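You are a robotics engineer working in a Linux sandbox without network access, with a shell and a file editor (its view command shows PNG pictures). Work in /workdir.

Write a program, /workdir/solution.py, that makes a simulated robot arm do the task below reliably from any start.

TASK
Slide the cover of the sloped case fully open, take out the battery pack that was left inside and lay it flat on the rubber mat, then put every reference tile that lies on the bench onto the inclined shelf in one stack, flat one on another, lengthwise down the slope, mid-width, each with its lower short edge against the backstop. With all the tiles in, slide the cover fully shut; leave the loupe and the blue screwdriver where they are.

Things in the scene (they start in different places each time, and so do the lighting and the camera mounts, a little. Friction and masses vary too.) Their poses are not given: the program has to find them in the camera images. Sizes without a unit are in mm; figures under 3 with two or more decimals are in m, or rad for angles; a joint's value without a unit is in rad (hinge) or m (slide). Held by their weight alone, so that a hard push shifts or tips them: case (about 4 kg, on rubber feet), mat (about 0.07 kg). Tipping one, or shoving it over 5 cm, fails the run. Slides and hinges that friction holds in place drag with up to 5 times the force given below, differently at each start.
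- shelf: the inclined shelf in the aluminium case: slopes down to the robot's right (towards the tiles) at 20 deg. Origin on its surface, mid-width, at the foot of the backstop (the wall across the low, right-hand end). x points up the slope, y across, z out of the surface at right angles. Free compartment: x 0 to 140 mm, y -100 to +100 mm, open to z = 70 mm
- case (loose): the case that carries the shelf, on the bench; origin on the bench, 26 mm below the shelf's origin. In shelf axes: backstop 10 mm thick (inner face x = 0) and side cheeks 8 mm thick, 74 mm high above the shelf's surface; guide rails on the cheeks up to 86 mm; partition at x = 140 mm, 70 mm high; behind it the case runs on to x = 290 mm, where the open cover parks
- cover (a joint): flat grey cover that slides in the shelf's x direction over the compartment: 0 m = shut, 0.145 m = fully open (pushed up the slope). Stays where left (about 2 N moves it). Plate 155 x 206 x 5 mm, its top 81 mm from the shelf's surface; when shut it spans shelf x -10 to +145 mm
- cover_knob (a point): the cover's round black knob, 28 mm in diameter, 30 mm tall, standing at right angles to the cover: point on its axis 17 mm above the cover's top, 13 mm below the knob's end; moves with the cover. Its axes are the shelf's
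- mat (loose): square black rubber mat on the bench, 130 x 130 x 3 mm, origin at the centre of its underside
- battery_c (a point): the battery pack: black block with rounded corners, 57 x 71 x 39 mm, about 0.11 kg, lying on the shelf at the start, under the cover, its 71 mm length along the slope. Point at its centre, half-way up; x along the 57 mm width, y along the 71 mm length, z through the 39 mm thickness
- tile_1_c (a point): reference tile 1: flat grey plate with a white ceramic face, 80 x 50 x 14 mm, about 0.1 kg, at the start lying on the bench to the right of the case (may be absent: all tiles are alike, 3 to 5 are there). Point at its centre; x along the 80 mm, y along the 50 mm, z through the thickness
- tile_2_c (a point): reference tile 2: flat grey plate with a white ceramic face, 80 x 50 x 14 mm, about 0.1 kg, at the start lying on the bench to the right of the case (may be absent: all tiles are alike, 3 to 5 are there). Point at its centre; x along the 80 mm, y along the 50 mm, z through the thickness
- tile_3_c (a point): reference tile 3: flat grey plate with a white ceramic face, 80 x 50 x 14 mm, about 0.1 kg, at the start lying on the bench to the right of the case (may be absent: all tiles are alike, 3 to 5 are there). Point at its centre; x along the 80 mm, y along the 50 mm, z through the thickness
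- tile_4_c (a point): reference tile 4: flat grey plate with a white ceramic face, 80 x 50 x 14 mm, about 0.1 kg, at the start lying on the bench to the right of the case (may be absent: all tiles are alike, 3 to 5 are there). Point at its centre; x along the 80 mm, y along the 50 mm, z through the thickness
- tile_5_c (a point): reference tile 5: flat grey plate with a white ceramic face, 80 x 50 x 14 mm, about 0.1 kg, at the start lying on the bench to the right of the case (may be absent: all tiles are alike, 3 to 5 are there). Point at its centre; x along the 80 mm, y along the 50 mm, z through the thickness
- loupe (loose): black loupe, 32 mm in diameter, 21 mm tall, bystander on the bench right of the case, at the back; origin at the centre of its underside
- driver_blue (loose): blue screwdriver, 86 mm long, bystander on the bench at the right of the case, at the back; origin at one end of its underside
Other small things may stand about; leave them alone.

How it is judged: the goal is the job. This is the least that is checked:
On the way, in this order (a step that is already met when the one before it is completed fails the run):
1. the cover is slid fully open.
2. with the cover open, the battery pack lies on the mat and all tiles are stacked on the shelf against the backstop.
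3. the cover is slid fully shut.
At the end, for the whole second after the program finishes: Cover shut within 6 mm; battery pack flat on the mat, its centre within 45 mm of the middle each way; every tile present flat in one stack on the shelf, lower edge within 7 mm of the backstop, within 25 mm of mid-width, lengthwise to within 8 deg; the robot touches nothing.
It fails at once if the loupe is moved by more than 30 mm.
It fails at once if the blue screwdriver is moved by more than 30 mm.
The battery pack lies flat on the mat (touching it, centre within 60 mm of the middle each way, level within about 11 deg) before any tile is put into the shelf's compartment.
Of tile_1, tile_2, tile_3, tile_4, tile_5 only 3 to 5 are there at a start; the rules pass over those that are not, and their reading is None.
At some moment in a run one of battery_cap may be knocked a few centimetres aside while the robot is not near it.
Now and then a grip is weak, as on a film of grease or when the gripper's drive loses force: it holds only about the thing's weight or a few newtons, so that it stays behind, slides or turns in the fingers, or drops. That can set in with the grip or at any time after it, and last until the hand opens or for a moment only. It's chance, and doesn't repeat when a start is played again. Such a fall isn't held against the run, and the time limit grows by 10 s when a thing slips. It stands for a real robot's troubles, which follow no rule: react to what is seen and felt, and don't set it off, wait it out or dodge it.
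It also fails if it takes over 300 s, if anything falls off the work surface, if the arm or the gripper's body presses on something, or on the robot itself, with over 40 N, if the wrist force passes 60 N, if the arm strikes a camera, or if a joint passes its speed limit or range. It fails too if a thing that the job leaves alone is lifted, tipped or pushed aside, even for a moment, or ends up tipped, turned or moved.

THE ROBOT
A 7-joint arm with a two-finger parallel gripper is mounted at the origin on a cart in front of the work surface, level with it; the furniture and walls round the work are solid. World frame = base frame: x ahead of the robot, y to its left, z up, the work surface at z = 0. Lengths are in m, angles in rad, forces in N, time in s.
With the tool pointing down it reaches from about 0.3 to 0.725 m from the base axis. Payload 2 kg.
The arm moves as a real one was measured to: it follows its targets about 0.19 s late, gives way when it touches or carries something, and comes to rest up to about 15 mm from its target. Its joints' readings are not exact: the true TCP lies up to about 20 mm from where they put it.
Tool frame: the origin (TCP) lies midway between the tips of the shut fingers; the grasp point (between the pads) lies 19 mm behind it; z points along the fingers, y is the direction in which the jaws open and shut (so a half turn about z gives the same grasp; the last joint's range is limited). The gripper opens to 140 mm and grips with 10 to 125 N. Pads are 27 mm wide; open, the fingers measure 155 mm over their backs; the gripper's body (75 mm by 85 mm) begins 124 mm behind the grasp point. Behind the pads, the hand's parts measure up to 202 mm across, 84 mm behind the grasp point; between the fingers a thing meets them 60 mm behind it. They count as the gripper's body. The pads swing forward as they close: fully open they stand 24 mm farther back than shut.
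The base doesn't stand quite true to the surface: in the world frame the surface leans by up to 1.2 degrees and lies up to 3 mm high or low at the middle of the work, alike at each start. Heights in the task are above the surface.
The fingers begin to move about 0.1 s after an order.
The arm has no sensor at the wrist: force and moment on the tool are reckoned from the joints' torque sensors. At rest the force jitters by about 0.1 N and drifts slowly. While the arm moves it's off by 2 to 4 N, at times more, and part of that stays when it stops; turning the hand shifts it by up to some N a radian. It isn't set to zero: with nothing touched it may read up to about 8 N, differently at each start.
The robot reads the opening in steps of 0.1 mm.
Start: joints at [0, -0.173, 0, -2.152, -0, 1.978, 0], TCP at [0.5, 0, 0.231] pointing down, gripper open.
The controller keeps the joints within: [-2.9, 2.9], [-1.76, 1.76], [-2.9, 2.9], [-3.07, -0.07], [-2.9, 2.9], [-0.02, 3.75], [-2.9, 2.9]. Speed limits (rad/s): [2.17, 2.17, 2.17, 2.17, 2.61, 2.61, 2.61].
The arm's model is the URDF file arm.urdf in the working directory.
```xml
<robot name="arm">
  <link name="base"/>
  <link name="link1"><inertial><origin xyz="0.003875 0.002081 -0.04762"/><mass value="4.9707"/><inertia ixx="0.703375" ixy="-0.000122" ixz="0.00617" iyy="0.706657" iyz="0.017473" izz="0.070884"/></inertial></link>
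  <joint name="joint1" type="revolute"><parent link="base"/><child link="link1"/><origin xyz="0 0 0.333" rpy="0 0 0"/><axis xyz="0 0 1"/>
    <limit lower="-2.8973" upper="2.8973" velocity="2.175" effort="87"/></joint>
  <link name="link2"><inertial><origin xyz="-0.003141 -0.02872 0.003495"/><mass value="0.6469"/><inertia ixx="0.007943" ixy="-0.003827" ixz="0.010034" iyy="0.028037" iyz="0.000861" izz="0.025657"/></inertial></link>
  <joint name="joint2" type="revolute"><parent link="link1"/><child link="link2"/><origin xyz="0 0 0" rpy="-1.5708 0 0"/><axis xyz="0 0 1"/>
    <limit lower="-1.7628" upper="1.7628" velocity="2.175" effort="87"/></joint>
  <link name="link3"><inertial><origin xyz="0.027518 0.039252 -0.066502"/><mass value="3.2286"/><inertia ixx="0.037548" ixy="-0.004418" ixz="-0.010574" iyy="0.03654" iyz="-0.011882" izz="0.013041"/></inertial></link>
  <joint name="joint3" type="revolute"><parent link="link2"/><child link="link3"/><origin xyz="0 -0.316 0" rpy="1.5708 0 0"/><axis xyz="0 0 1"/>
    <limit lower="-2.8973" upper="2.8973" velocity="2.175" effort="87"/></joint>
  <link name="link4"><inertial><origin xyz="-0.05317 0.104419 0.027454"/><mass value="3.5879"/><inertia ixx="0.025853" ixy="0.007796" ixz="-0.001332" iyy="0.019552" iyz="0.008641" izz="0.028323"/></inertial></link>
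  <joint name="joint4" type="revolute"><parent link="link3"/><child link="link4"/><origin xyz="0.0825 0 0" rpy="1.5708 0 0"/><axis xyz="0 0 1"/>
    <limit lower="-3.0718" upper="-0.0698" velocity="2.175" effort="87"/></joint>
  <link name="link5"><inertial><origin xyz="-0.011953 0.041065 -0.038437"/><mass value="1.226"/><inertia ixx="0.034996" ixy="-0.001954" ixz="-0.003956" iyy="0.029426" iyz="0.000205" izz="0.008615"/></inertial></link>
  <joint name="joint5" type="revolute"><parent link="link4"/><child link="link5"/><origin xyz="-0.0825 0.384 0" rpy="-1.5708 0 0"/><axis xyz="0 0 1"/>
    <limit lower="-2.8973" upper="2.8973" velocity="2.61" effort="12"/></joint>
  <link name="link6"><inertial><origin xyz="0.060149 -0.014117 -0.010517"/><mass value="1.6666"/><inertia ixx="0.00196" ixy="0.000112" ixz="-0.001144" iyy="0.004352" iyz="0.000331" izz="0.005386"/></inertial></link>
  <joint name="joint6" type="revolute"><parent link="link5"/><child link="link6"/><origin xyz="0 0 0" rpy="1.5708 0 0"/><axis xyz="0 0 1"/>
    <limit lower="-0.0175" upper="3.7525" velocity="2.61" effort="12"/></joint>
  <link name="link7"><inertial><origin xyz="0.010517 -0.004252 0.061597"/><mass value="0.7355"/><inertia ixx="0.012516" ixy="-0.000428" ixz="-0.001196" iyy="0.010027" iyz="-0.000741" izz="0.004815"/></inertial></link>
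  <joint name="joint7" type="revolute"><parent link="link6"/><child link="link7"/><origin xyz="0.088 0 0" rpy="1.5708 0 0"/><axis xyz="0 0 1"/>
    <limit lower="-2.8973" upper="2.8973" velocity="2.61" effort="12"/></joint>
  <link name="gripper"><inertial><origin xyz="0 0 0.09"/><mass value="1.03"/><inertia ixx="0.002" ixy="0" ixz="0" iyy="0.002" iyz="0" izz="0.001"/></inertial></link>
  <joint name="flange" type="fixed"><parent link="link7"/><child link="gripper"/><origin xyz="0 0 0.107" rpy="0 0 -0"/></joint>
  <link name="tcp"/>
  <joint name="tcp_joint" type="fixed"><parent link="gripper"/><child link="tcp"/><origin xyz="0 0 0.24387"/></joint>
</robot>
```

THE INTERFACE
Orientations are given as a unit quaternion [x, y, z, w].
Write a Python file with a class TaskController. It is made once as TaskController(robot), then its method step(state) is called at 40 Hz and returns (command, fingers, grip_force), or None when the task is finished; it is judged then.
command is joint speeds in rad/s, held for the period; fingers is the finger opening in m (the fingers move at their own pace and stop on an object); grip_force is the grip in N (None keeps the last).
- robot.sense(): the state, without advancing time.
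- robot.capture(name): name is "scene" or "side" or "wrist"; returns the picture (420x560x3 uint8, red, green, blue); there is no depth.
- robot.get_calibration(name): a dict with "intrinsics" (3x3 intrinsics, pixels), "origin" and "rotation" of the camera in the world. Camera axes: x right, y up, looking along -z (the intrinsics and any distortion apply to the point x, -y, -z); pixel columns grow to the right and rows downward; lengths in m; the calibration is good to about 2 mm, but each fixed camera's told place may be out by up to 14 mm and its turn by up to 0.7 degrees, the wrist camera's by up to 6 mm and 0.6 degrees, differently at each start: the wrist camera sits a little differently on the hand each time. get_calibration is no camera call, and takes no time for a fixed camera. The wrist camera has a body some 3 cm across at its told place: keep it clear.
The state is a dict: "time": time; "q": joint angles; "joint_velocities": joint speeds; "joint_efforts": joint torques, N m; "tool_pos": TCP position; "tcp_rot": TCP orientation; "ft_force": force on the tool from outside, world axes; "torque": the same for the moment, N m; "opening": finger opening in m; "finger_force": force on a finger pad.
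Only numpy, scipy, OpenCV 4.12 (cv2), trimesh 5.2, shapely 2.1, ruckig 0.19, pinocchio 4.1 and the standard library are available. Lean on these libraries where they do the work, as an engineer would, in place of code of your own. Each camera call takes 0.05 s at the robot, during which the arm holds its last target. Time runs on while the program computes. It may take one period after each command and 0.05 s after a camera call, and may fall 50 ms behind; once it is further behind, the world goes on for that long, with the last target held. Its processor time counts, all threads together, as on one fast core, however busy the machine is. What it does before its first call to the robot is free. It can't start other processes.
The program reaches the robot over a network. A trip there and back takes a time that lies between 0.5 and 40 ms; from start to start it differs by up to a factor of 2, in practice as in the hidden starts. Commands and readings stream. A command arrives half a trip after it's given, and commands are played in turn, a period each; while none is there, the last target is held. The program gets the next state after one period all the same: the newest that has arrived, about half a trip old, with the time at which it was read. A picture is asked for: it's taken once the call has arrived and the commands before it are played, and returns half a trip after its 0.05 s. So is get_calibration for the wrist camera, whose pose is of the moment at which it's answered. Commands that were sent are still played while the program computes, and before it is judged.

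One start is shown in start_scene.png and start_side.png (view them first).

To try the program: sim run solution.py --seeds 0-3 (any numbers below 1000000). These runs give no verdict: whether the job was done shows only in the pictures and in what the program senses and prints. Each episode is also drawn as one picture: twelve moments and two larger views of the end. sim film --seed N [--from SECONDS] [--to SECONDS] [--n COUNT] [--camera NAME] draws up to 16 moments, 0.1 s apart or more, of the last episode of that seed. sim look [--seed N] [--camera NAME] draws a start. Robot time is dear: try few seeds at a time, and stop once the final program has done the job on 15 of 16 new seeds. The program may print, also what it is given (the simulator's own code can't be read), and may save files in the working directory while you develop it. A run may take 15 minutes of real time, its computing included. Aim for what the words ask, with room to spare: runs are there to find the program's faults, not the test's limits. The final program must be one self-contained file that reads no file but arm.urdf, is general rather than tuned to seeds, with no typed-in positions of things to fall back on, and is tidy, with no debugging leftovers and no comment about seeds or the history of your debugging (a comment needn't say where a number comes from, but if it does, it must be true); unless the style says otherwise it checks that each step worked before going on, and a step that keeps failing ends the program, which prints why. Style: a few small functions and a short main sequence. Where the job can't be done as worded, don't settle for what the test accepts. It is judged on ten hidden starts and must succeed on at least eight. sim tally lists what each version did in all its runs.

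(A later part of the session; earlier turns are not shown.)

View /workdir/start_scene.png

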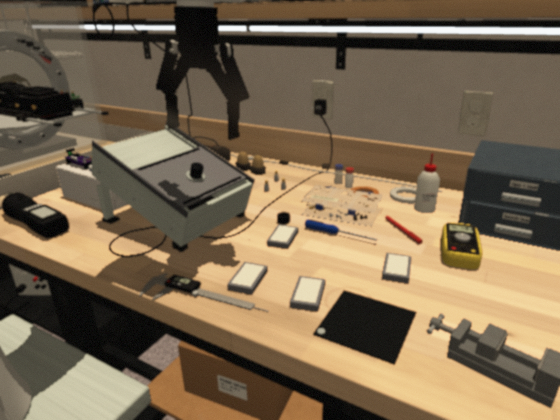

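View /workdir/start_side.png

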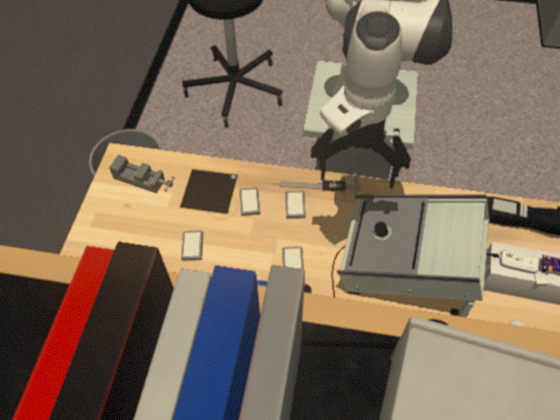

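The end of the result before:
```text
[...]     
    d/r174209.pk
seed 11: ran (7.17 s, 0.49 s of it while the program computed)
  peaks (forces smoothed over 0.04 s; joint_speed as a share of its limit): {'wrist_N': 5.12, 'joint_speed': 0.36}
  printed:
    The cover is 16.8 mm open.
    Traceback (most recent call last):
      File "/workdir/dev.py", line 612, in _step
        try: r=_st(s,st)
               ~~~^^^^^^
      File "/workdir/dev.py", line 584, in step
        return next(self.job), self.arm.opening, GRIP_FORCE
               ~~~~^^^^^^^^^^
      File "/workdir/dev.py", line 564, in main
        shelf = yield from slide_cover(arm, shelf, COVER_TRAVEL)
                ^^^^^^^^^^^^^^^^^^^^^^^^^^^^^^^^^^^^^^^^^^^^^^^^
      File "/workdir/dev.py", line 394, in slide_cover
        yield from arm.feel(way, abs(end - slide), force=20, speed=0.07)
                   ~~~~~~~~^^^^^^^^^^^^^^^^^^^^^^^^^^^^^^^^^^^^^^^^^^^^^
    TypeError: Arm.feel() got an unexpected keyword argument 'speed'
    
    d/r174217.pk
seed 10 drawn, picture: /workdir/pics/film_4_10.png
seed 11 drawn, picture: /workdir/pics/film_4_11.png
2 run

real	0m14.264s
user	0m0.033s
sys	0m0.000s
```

```bash
cd /workdir; sed -i 's/distance, force=6):/distance, force=6, speed=0.02):/; s/goal, speed=0.02, touch=force/goal, speed=speed, touch=force/' p2.py; cat p1.py p2.py p3.py p4.py hooks.py > dev.py; time sim run dev.py --seeds 10-11; for f in $(ls -t d/r*|head -2); do echo $f; python show.py $f | grep -v 'find[0-9]* $' | cut -c1-230; done
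```

```text
seed 10: stopped at 201.82 s: the program stopped with an error, or used up its computing time (201.82 s, 16.03 s of it while the program computed)
  peaks (forces smoothed over 0.04 s; joint_speed as a share of its limit): {'wrist_N': 18.77, 'joint_speed': 0.51}
  printed:
    Traceback (most recent call last):
      File "/workdir/dev.py", line 616, in _step
        n='d/r%06d.pk'%(_tm.time()*10%1e6); _pk.dump(_R,open(n,'wb')); print(n)
                                            ~~~~~~~~^^^^^^^^^^^^^^^^^
    OSError: [Errno 27] File too large
    The cover is -0.9 mm open.
    The cover is 144.7 mm open.
    The battery lies [-3. -4.] mm from the mat's middle.
    shelf [ 1.5  1.9 -6.9 -0.   0.   0. ]
    0 tiles stacked, 5 to go.
    held [-2.1  0.  -7.4  0.9 -1.  -1.2]
    held [-2.1 -0.2 -6.9  0.2 -0.8 -1.2]
    shelf [ 0.2  1.9 -6.2 -0.   0.  -0.1]
    tile [39.4  0.7  2.2 -0.1 -0.4 -1.8]
    1 tiles stacked, 5 to go.
    held [-1.6 -0.4 -6.8 -0.6 -1.  -0.6]
    held [-1.6  0.  -6.6  1.5 -0.7 -0.6]
    shelf [ 0.2  1.9 -6.2 -0.   0.  -0.1]
    tile [39.1  0.7 16.8 -0.2 -0.8 -0.8]
    2 tiles stacked, 4 to go.
    held [-0.5 -0.  -6.8  0.9 -0.4 -0.2]
    held [-0.4 -0.2 -6.8  0.6 -0.3 -0.2]
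    shelf [ 0.2  1.9 -6.2 -0.   0.  -0.1]
    tile [38.9  0.6 30.7 -0.4 -0.7 -0.2]
    3 tiles stacked, 2 to go.
    The grip failed.
    shelf [ 1.4  1.7 -6.9 -0.   0.   0.1]
    tile [38.8  0.5 31.5 -0.4  0.3 -0.2]
    3 tiles stacked, 3 to go.
    The grip failed.
    shelf [ 1.3  1.8 -6.9 -0.   0.   0.1]
    tile [38.7  0.7 30.3 -0.2  0.2 -0.2]
    3 tiles stacked, 3 to go.
    The grip failed.
    shelf [ 1.3  1.8 -7.  -0.   0.   0.1]
    tile [38.6  0.6 30.6 -0.3  0.2 -0.1]
    3 tiles stacked, 2 to go.
    The grip failed.
    shelf [ 1.4  1.8 -6.9 -0.   0.   0.1]
    tile [38.7  0.6 30.8 -0.4  0.4 -0.1]
    3 tiles stacked, 3 to go.
    The grip failed.
    shelf [ 1.4  1.8 -6.9 -0.   0.   0.1]
    tile [38.7  0.6 30.7 -0.5  0.3 -0.2]
    3 tiles stacked, 2 to go.
    The grip failed.
    shelf [ 1.3  1.8 -6.9 -0.   0.   0.1]
    tile [38.7  0.7 30.2 -0.2  0.2 -0.1]
    3 tiles stacked, 2 to go.
    The grip failed.
    shelf [ 1.3  1.8 -6.9 -0.   0.   0.1]
    tile [38.6  0.7 30.4 -0.3  0.4 -0.1]
    3 tiles stacked, 3 to go.
    The grip failed.
    shelf [ 1.4  1.8 -7.  -0.   0.   0.1]
    tile [38.7  0.7 30.8 -0.4  0.4 -0.1]
    3 tiles stacked, 3 to go.
    The grip failed.
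    Stopped: could not stack the tiles.
seed 11: ran (136.43 s, 7.22 s of it while the program computed)
  peaks (forces smoothed over 0.04 s; joint_speed as a share of its limit): {'wrist_N': 15.09, 'joint_speed': 0.49}
  printed:
    The cover is 16.3 mm open.
    The cover is 144.7 mm open.
    The battery lies [-22.  37.] mm from the mat's middle.
    The battery lies [ 9. -3.] mm from the mat's middle.
    shelf [-0.1  1.5 -7.1 -0.   0.1  0.2]
    0 tiles stacked, 3 to go.
    held [-0.1  0.2 -5.9  1.8 -0.8  0.5]
    held [-0.2 -0.1 -5.4  1.  -1.   0.5]
    shelf [-1.3  1.3 -6.5 -0.   0.1 -0. ]
    tile [37.9 -4.   5.2  0.  -0.7 -0.1]
    1 tiles stacked, 2 to go.
    held [-0.7  0.1 -6.1  1.5 -0.7  0.3]
    held [-0.7 -0.4 -5.8 -0.4 -0.9  0.2]
    shelf [-1.3  1.3 -6.4 -0.   0.1 -0. ]
    tile [38.1 -3.  19.6  0.  -0.8 -0.3]
    2 tiles stacked, 1 to go.
    held [-0.5  0.2 -6.   2.  -0.2  0.6]
    held [ 0.6 -0.4 -8.2 -0.6 -1.6  0.2]
    shelf [-1.4  1.3 -6.5 -0.   0.1 -0. ]
    tile [38.5 -2.7 34.1 -0.1 -1.  -0.1]
    3 tiles stacked, 0 to go.
    The battery lies [ 8. -3.] mm from the mat's middle.
    The cover is 144.7 mm open.
    The cover is -2.4 mm open.
    The battery lies [ 8. -3.] mm from the mat's middle.
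    Finished.
    d/r175899.pk
seed 10 drawn, picture: /workdir/pics/film_6_10.png
seed 11 drawn, picture: /workdir/pics/film_6_11.png
2 run
d/r176737.pk
d/r175899.pk
0.3 v0 find_case find84 0.64 [541.1  31.8  38.7   0.2 -19.6  83.6]
2.4 v1 find_case find38 0.76 [629.1  85.8 261.5  19.6   0.1  -6.8]
3.2 v2 measure_case find84 0.83 [538.2  24.6  37.9  -0.6 -19.4  83.6]
3.2 v2 measure_case find68 0.76 [536.4   8.7  34.3  -0.7 -19.5  83.8]; 0.62 [531.7 -40.2  16.5  -0.7 -19.5  84. ]
5.4    touch12 False [538.3  47.  142.2  20.2  -0.3  -6.4] left [ 1.4  0.2 -0.5] dF [-1.1 -0.2  0.6] op 60.0 ff 0
8.2    touch20 False [552.2 159.1 184.9  20.1  -0.7  -6.6] left [-0.6  8.9  1.7] dF [ 2.2 -6.  -2.8] op 25.7 ff 40
9.5    touch7 True [553.4 169.1 188.7  19.7  -0.6  -6.7] left [ 2.2 36.2 11.7] dF [-3.  -6.9 -1. ] op 25.7 ff 40
11.9 v3 measure_case find84 0.86 [551.  145.5  81.8  -0.9 -20.7  83.9]; 0.52 [539.   18.   26.4  -0.1 -20.9  83.8]
11.9 v3 measure_case find68 0.87 [536.3  10.5  31.8  -0.9 -20.7  83.9]
14.5 v4 main find64 1.00 [ 414.7 -386.6    3.3   -0.    -0.1   -3.4]
17.9 v5 find_battery find64 0.75 [541.5  40.5  41.7  -0.3 -20.8  81.9]
19.1 v6 pick find80 0.67 [541.2  41.4  34.8   0.  -20.8  82. ]
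21.2    touch10 False [540.6  37.8  42.8   0.2  20.3 -98.2] left [ 0.2  0.8 -0.5] dF [1.2 1.2 1.2] op 75.0 ff 0
21.9    touch6 True [541.1  39.1  40.3   0.3  20.4 -98.1] left [  1.    8.1 -21.4] dF [-2.4 -2.7  5.3] op 75.0 ff 3
28.0    touch6 True [ 415.1 -385.8   19.7    0.1   -0.    -3.3] left [ -0.4  -0.8 -26.4] dF [-2.5  1.   7.2] op 54.3 ff 41
35.0 v8 find_battery find64 0.81 [ 411.6 -384.9    4.4   -0.    -0.1   -2.9]
35.0 v8 find_battery find80 0.58 [ 391.7 -346.7    3.7   -0.    -0.2  -31.6]
37.2 v9 pick find80 0.60 [ 389.5 -342.9    6.7    0.2   -3.2  -30.7]
39.2    touch10 False [ 389.  -343.5   14.6   -0.3    0.1  -30.7] left [0.4 0.6 0.1] dF [ 0.8 -0.3  1.7] op 75.0 ff 0
40.2    touch6 True [ 389.3 -343.6    4.1   -0.2    0.1  -30.7] left [  0.2   0.7 -14.4] dF [-2.1  1.9  6.2] op 75.0 ff 4
44.1    touch6 True [ 414.2 -386.2   22.9    0.1    0.1   -3.3] left [  0.5  -0.4 -29.6] dF [-1.4  0.5  6.7] op 53.7 ff 41
51.1 v11 find_battery find64 1.00 [ 411.6 -384.8    4.1   -0.    -0.1   -2.9]; 0.62 [ 413.2 -354.3    4.6    0.1   -0.2   -2.9]
51.1 v11 find_battery find80 0.71 [ 420.1 -387.8    4.9   -0.    -0.2   -3.7]
57.3 v13 count_tiles find56 1.00 [ 578.4 -267.9    4.1   -0.1    0.7   -7.6]; 1.00 [ 597.6 -151.3    2.5   -1.1    0.2   10. ]; 0.89 [ 432.2 -270.     0.4   -0.1   -1.    -0.6]
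60.1 v14 pick find56 1.00 [ 599.7 -147.3    5.6   -0.8    0.    10.3]
61.7    touch10 False [ 599.7 -147.4   14.     0.1    0.    10.3] left [-0.   0.2 -0.4] dF [-0.3  0.2  1.5] op 68.1 ff 0
62.9    touch6 True [ 599.8 -148.2    5.    -0.2    0.    10.4] left [ -0.1   0.9 -16.4] dF [-1.9  1.3  6.5] op 68.1 ff 5
64.7 v15 tile_in_hand find56 0.89 [ 598.5 -149.5   37.5    1.5   -0.6   10.7]
68.3 v16 tile_in_hand find56 0.93 [536.6  31.5 142.4   2.1  19.2 -95.9]
70.0    touch10 False [540.4  53.4  59.7   0.8  20.3 -96.3] left [0.7 1.1 0.5] dF [-0.  -1.5  1. ] op 47.7 ff 42
71.0    touch5 True [540.4  43.9  56.8   1.1  20.4 -96. ] left [ -1.9 -13.7  -5.7] dF [0.3 5.2 1.5] op 47.7 ff 42
72.1    touch7 True [541.7  46.8  50.1   1.3  20.6 -96.1] left [ -0.2   4.  -12.1] dF [-2.2 -6.9  4.9] op 47.7 ff 43
77.3 v17 count_tiles find56 1.00 [542.9  44.1  44.   -0.9 -20.9  83.7]
77.3 v18 count_tiles find56 1.00 [ 578.3 -267.8    4.1   -0.1    0.8   -7.6]; 0.86 [ 432.2 -269.8    0.8   -0.1   -1.    -0.4]
80.0 v19 pick find56 1.00 [ 578.4 -264.7    4.1   -0.1    1.4   -7.1]
81.6    touch10 False [ 578.2 -264.8   12.5   -0.2    0.2   -7.2] left [ 0.2  0.1 -0.3] dF [-1.2 -1.3  0.2] op 68.1 ff 0
82.6    touch6 True [ 578.5 -264.8    3.9   -0.1    0.    -7.2] left [ -0.1   0.1 -16.8] dF [-0.8  0.9  6.6] op 68.1 ff 4
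84.4 v20 tile_in_hand find56 0.89 [ 577.5 -263.4   36.1    1.5   -0.6   -6.9]
87.7 v21 tile_in_hand find56 0.91 [536.5  31.8 142.1   0.6  19.3 -96.1]
89.2    touch10 False [539.3  48.   72.9   0.8  20.3 -96.2] left [0.9 1.  0.6] dF [1.1 3.3 1.4] op 47.7 ff 42
90.4    touch5 True [539.4  38.2  69.9   1.1  20.4 -96. ] left [ -1.7 -13.3  -5.4] dF [-0.7  4.8  2. ] op 47.7 ff 42
91.4    touch7 True [540.1  41.3  63.2   1.2  20.5 -96.1] left [  0.4   3.7 -12. ] dF [-2.8 -7.6  5.2] op 47.7 ff 43
96.6 v22 count_tiles find56 0.98 [541.1  39.4  57.5  -0.9 -21.1  83.5]
96.6 v22 count_tiles find56 0.98 [541.1  39.4  57.3  -0.9 -21.   83.5]
96.6 v23 count_tiles find56 0.86 [ 432.2 -269.8    0.8   -0.1   -1.    -0.4]
99.5 v24 pick find56 1.00 [ 432.6 -265.7    4.    -0.1   -0.    -0.1]
101.1    touch10 False [ 432.3 -266.2   12.4   -0.2    0.2    0. ] left [ 0.3  0.5 -0.4] dF [-0.3  1.7 -0.6] op 68.1 ff 0
102.0    touch6 True [ 432.6 -266.4    3.1   -0.2    0.1   -0. ] left [  0.1   0.7 -16.2] dF [-1.7  0.3  6.2] op 68.1 ff 3
103.8 v25 tile_in_hand find56 0.93 [ 432.3 -264.6   36.1    1.9   -0.     0.8]
107.3 v26 tile_in_hand find56 0.91 [536.4  31.2 139.2   0.3  18.6 -96.1]
108.5    touch10 False [538.3  44.   88.6   0.8  20.3 -96.2] left [1.2 0.7 0.8] dF [ 1.2 -1.4 -0.2] op 47.2 ff 47
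109.6    touch5 True [538.6  33.4  85.8   1.1  20.4 -96. ] left [ -1.7 -13.   -5.5] dF [-1.6  5.4  1. ] op 47.2 ff 47
110.6    touch7 True [538.9  36.3  79.3   1.1  20.6 -96.1] left [  0.8   4.  -12.3] dF [-1.8 -6.7  5. ] op 47.2 ff 48
115.7 v27 count_tiles find56 1.00 [540.1  34.7  71.2  -1.1 -21.2  83.8]
115.7 v27 count_tiles find56 1.00 [540.1  34.8  71.   -1.1 -21.1  83.8]
115.7 v27 count_tiles find56 1.00 [540.1  34.8  70.8  -1.1 -21.   83.8]
118.6 v29 find_battery find64 1.00 [ 411.6 -384.7    4.2   -0.1   -0.1   -3. ]; 0.56 [ 409.9 -421.7    3.9    0.1   -0.1   -2.7]
118.6 v29 find_battery find80 0.71 [ 420.  -387.7    5.7   -0.    -0.3   -3.6]
122.2 v30 measure_case find84 0.85 [551.3 145.4  81.6  -1.1 -20.7  83.9]; 0.52 [540.1  18.   26.3  -1.  -21.   83.9]
122.2 v30 measure_case find68 0.87 [536.6  10.3  31.6  -1.1 -20.7  83.9]; 0.60 [539.8  40.1  42.7  -1.  -20.7  83.9]; 0.51 [543.6  74.7  55.7  -1.1 -20.7  83.9]
124.4    touch12 False [551.  164.6 185.3  20.2  -0.9  -6.7] left [ 0.7  1.7 -0. ] dF [-0.5 -0.7  1.1] op 60.0 ff 0
127.3    touch20 False [535.   39.1 136.9  20.6  -0.5  -6.5] left [ 1.6 -6.8 -1.2] dF [-0.7  6.5  0.5] op 25.7 ff 40
128.6    touch7 True [534.4  32.2 134.3  20.9  -0.7  -6.4] left [ -1.8 -37.3 -12.5] dF [-1.4  6.7  3.9] op 25.7 ff 41
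131.0 v31 measure_case find84 0.79 [536.5   7.2  32.5  -1.2 -19.5  83.9]
131.0 v31 measure_case find68 0.79 [536.8   9.   34.2  -1.2 -19.5  83.9]; 0.62 [533.1 -26.8  21.4  -1.2 -19.5  84. ]
134.2 v32 find_battery find64 1.00 [ 411.7 -384.5    4.3   -0.1   -0.1   -3. ]
134.2 v32 find_battery find80 0.65 [ 420.  -387.5    5.7   -0.    -0.3   -3.7]

real	4m7.295s
user	0m0.030s
sys	0m0.001s
Traceback (most recent call last):
  File "/workdir/show.py", line 4, in <module>
    R=pickle.load(open(sys.argv[1],'rb'))
_pickle.UnpicklingError: pickle data was truncated
```

View /workdir/pics/film_6_10.png

```bash
cd /workdir; ls -la d; python show.py d/r175899.pk '[1,2,3,5,6,8,9,11,12,13,27,31]'
```

View /workdir/a.png

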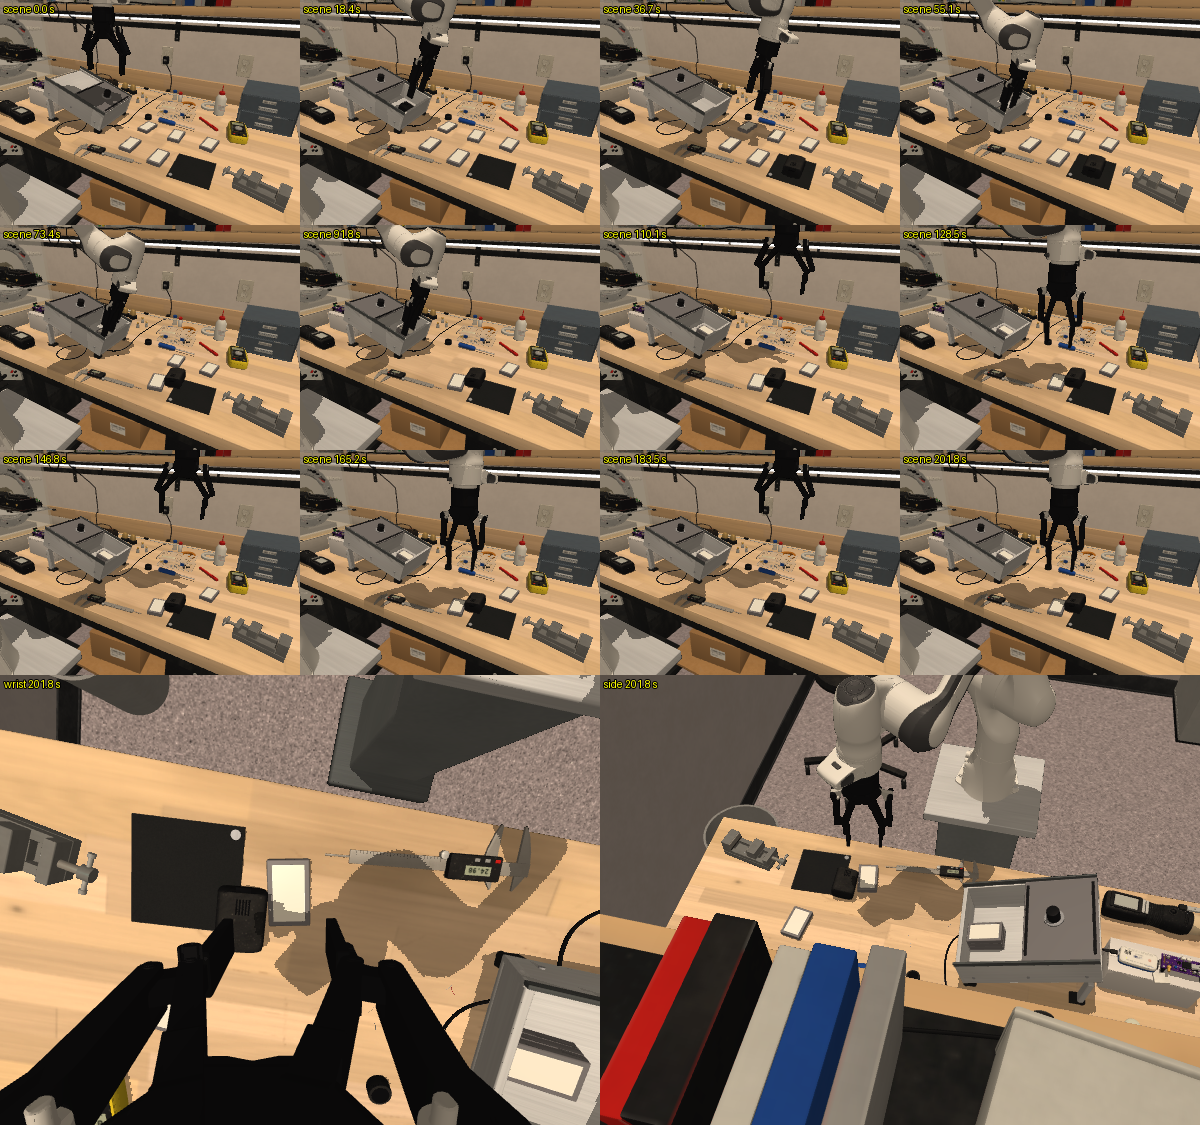

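```text
total 158960
drwxr-xr-x 2 agent agent     4096 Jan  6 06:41 .
drwxr-xr-x 4 agent agent     4096 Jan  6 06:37 ..
-rw-r--r-- 1 agent agent  8906616 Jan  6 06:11 ex1_5878704.pk
-rw-r--r-- 1 agent agent 14139301 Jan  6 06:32 r171401.pk
-rw-r--r-- 1 agent agent  3674500 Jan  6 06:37 r174209.pk
-rw-r--r-- 1 agent agent  3674101 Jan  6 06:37 r174217.pk
-rw-r--r-- 1 agent agent 65254344 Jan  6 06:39 r175899.pk
-rw-r--r-- 1 agent agent 67108864 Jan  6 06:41 r176737.pk
```

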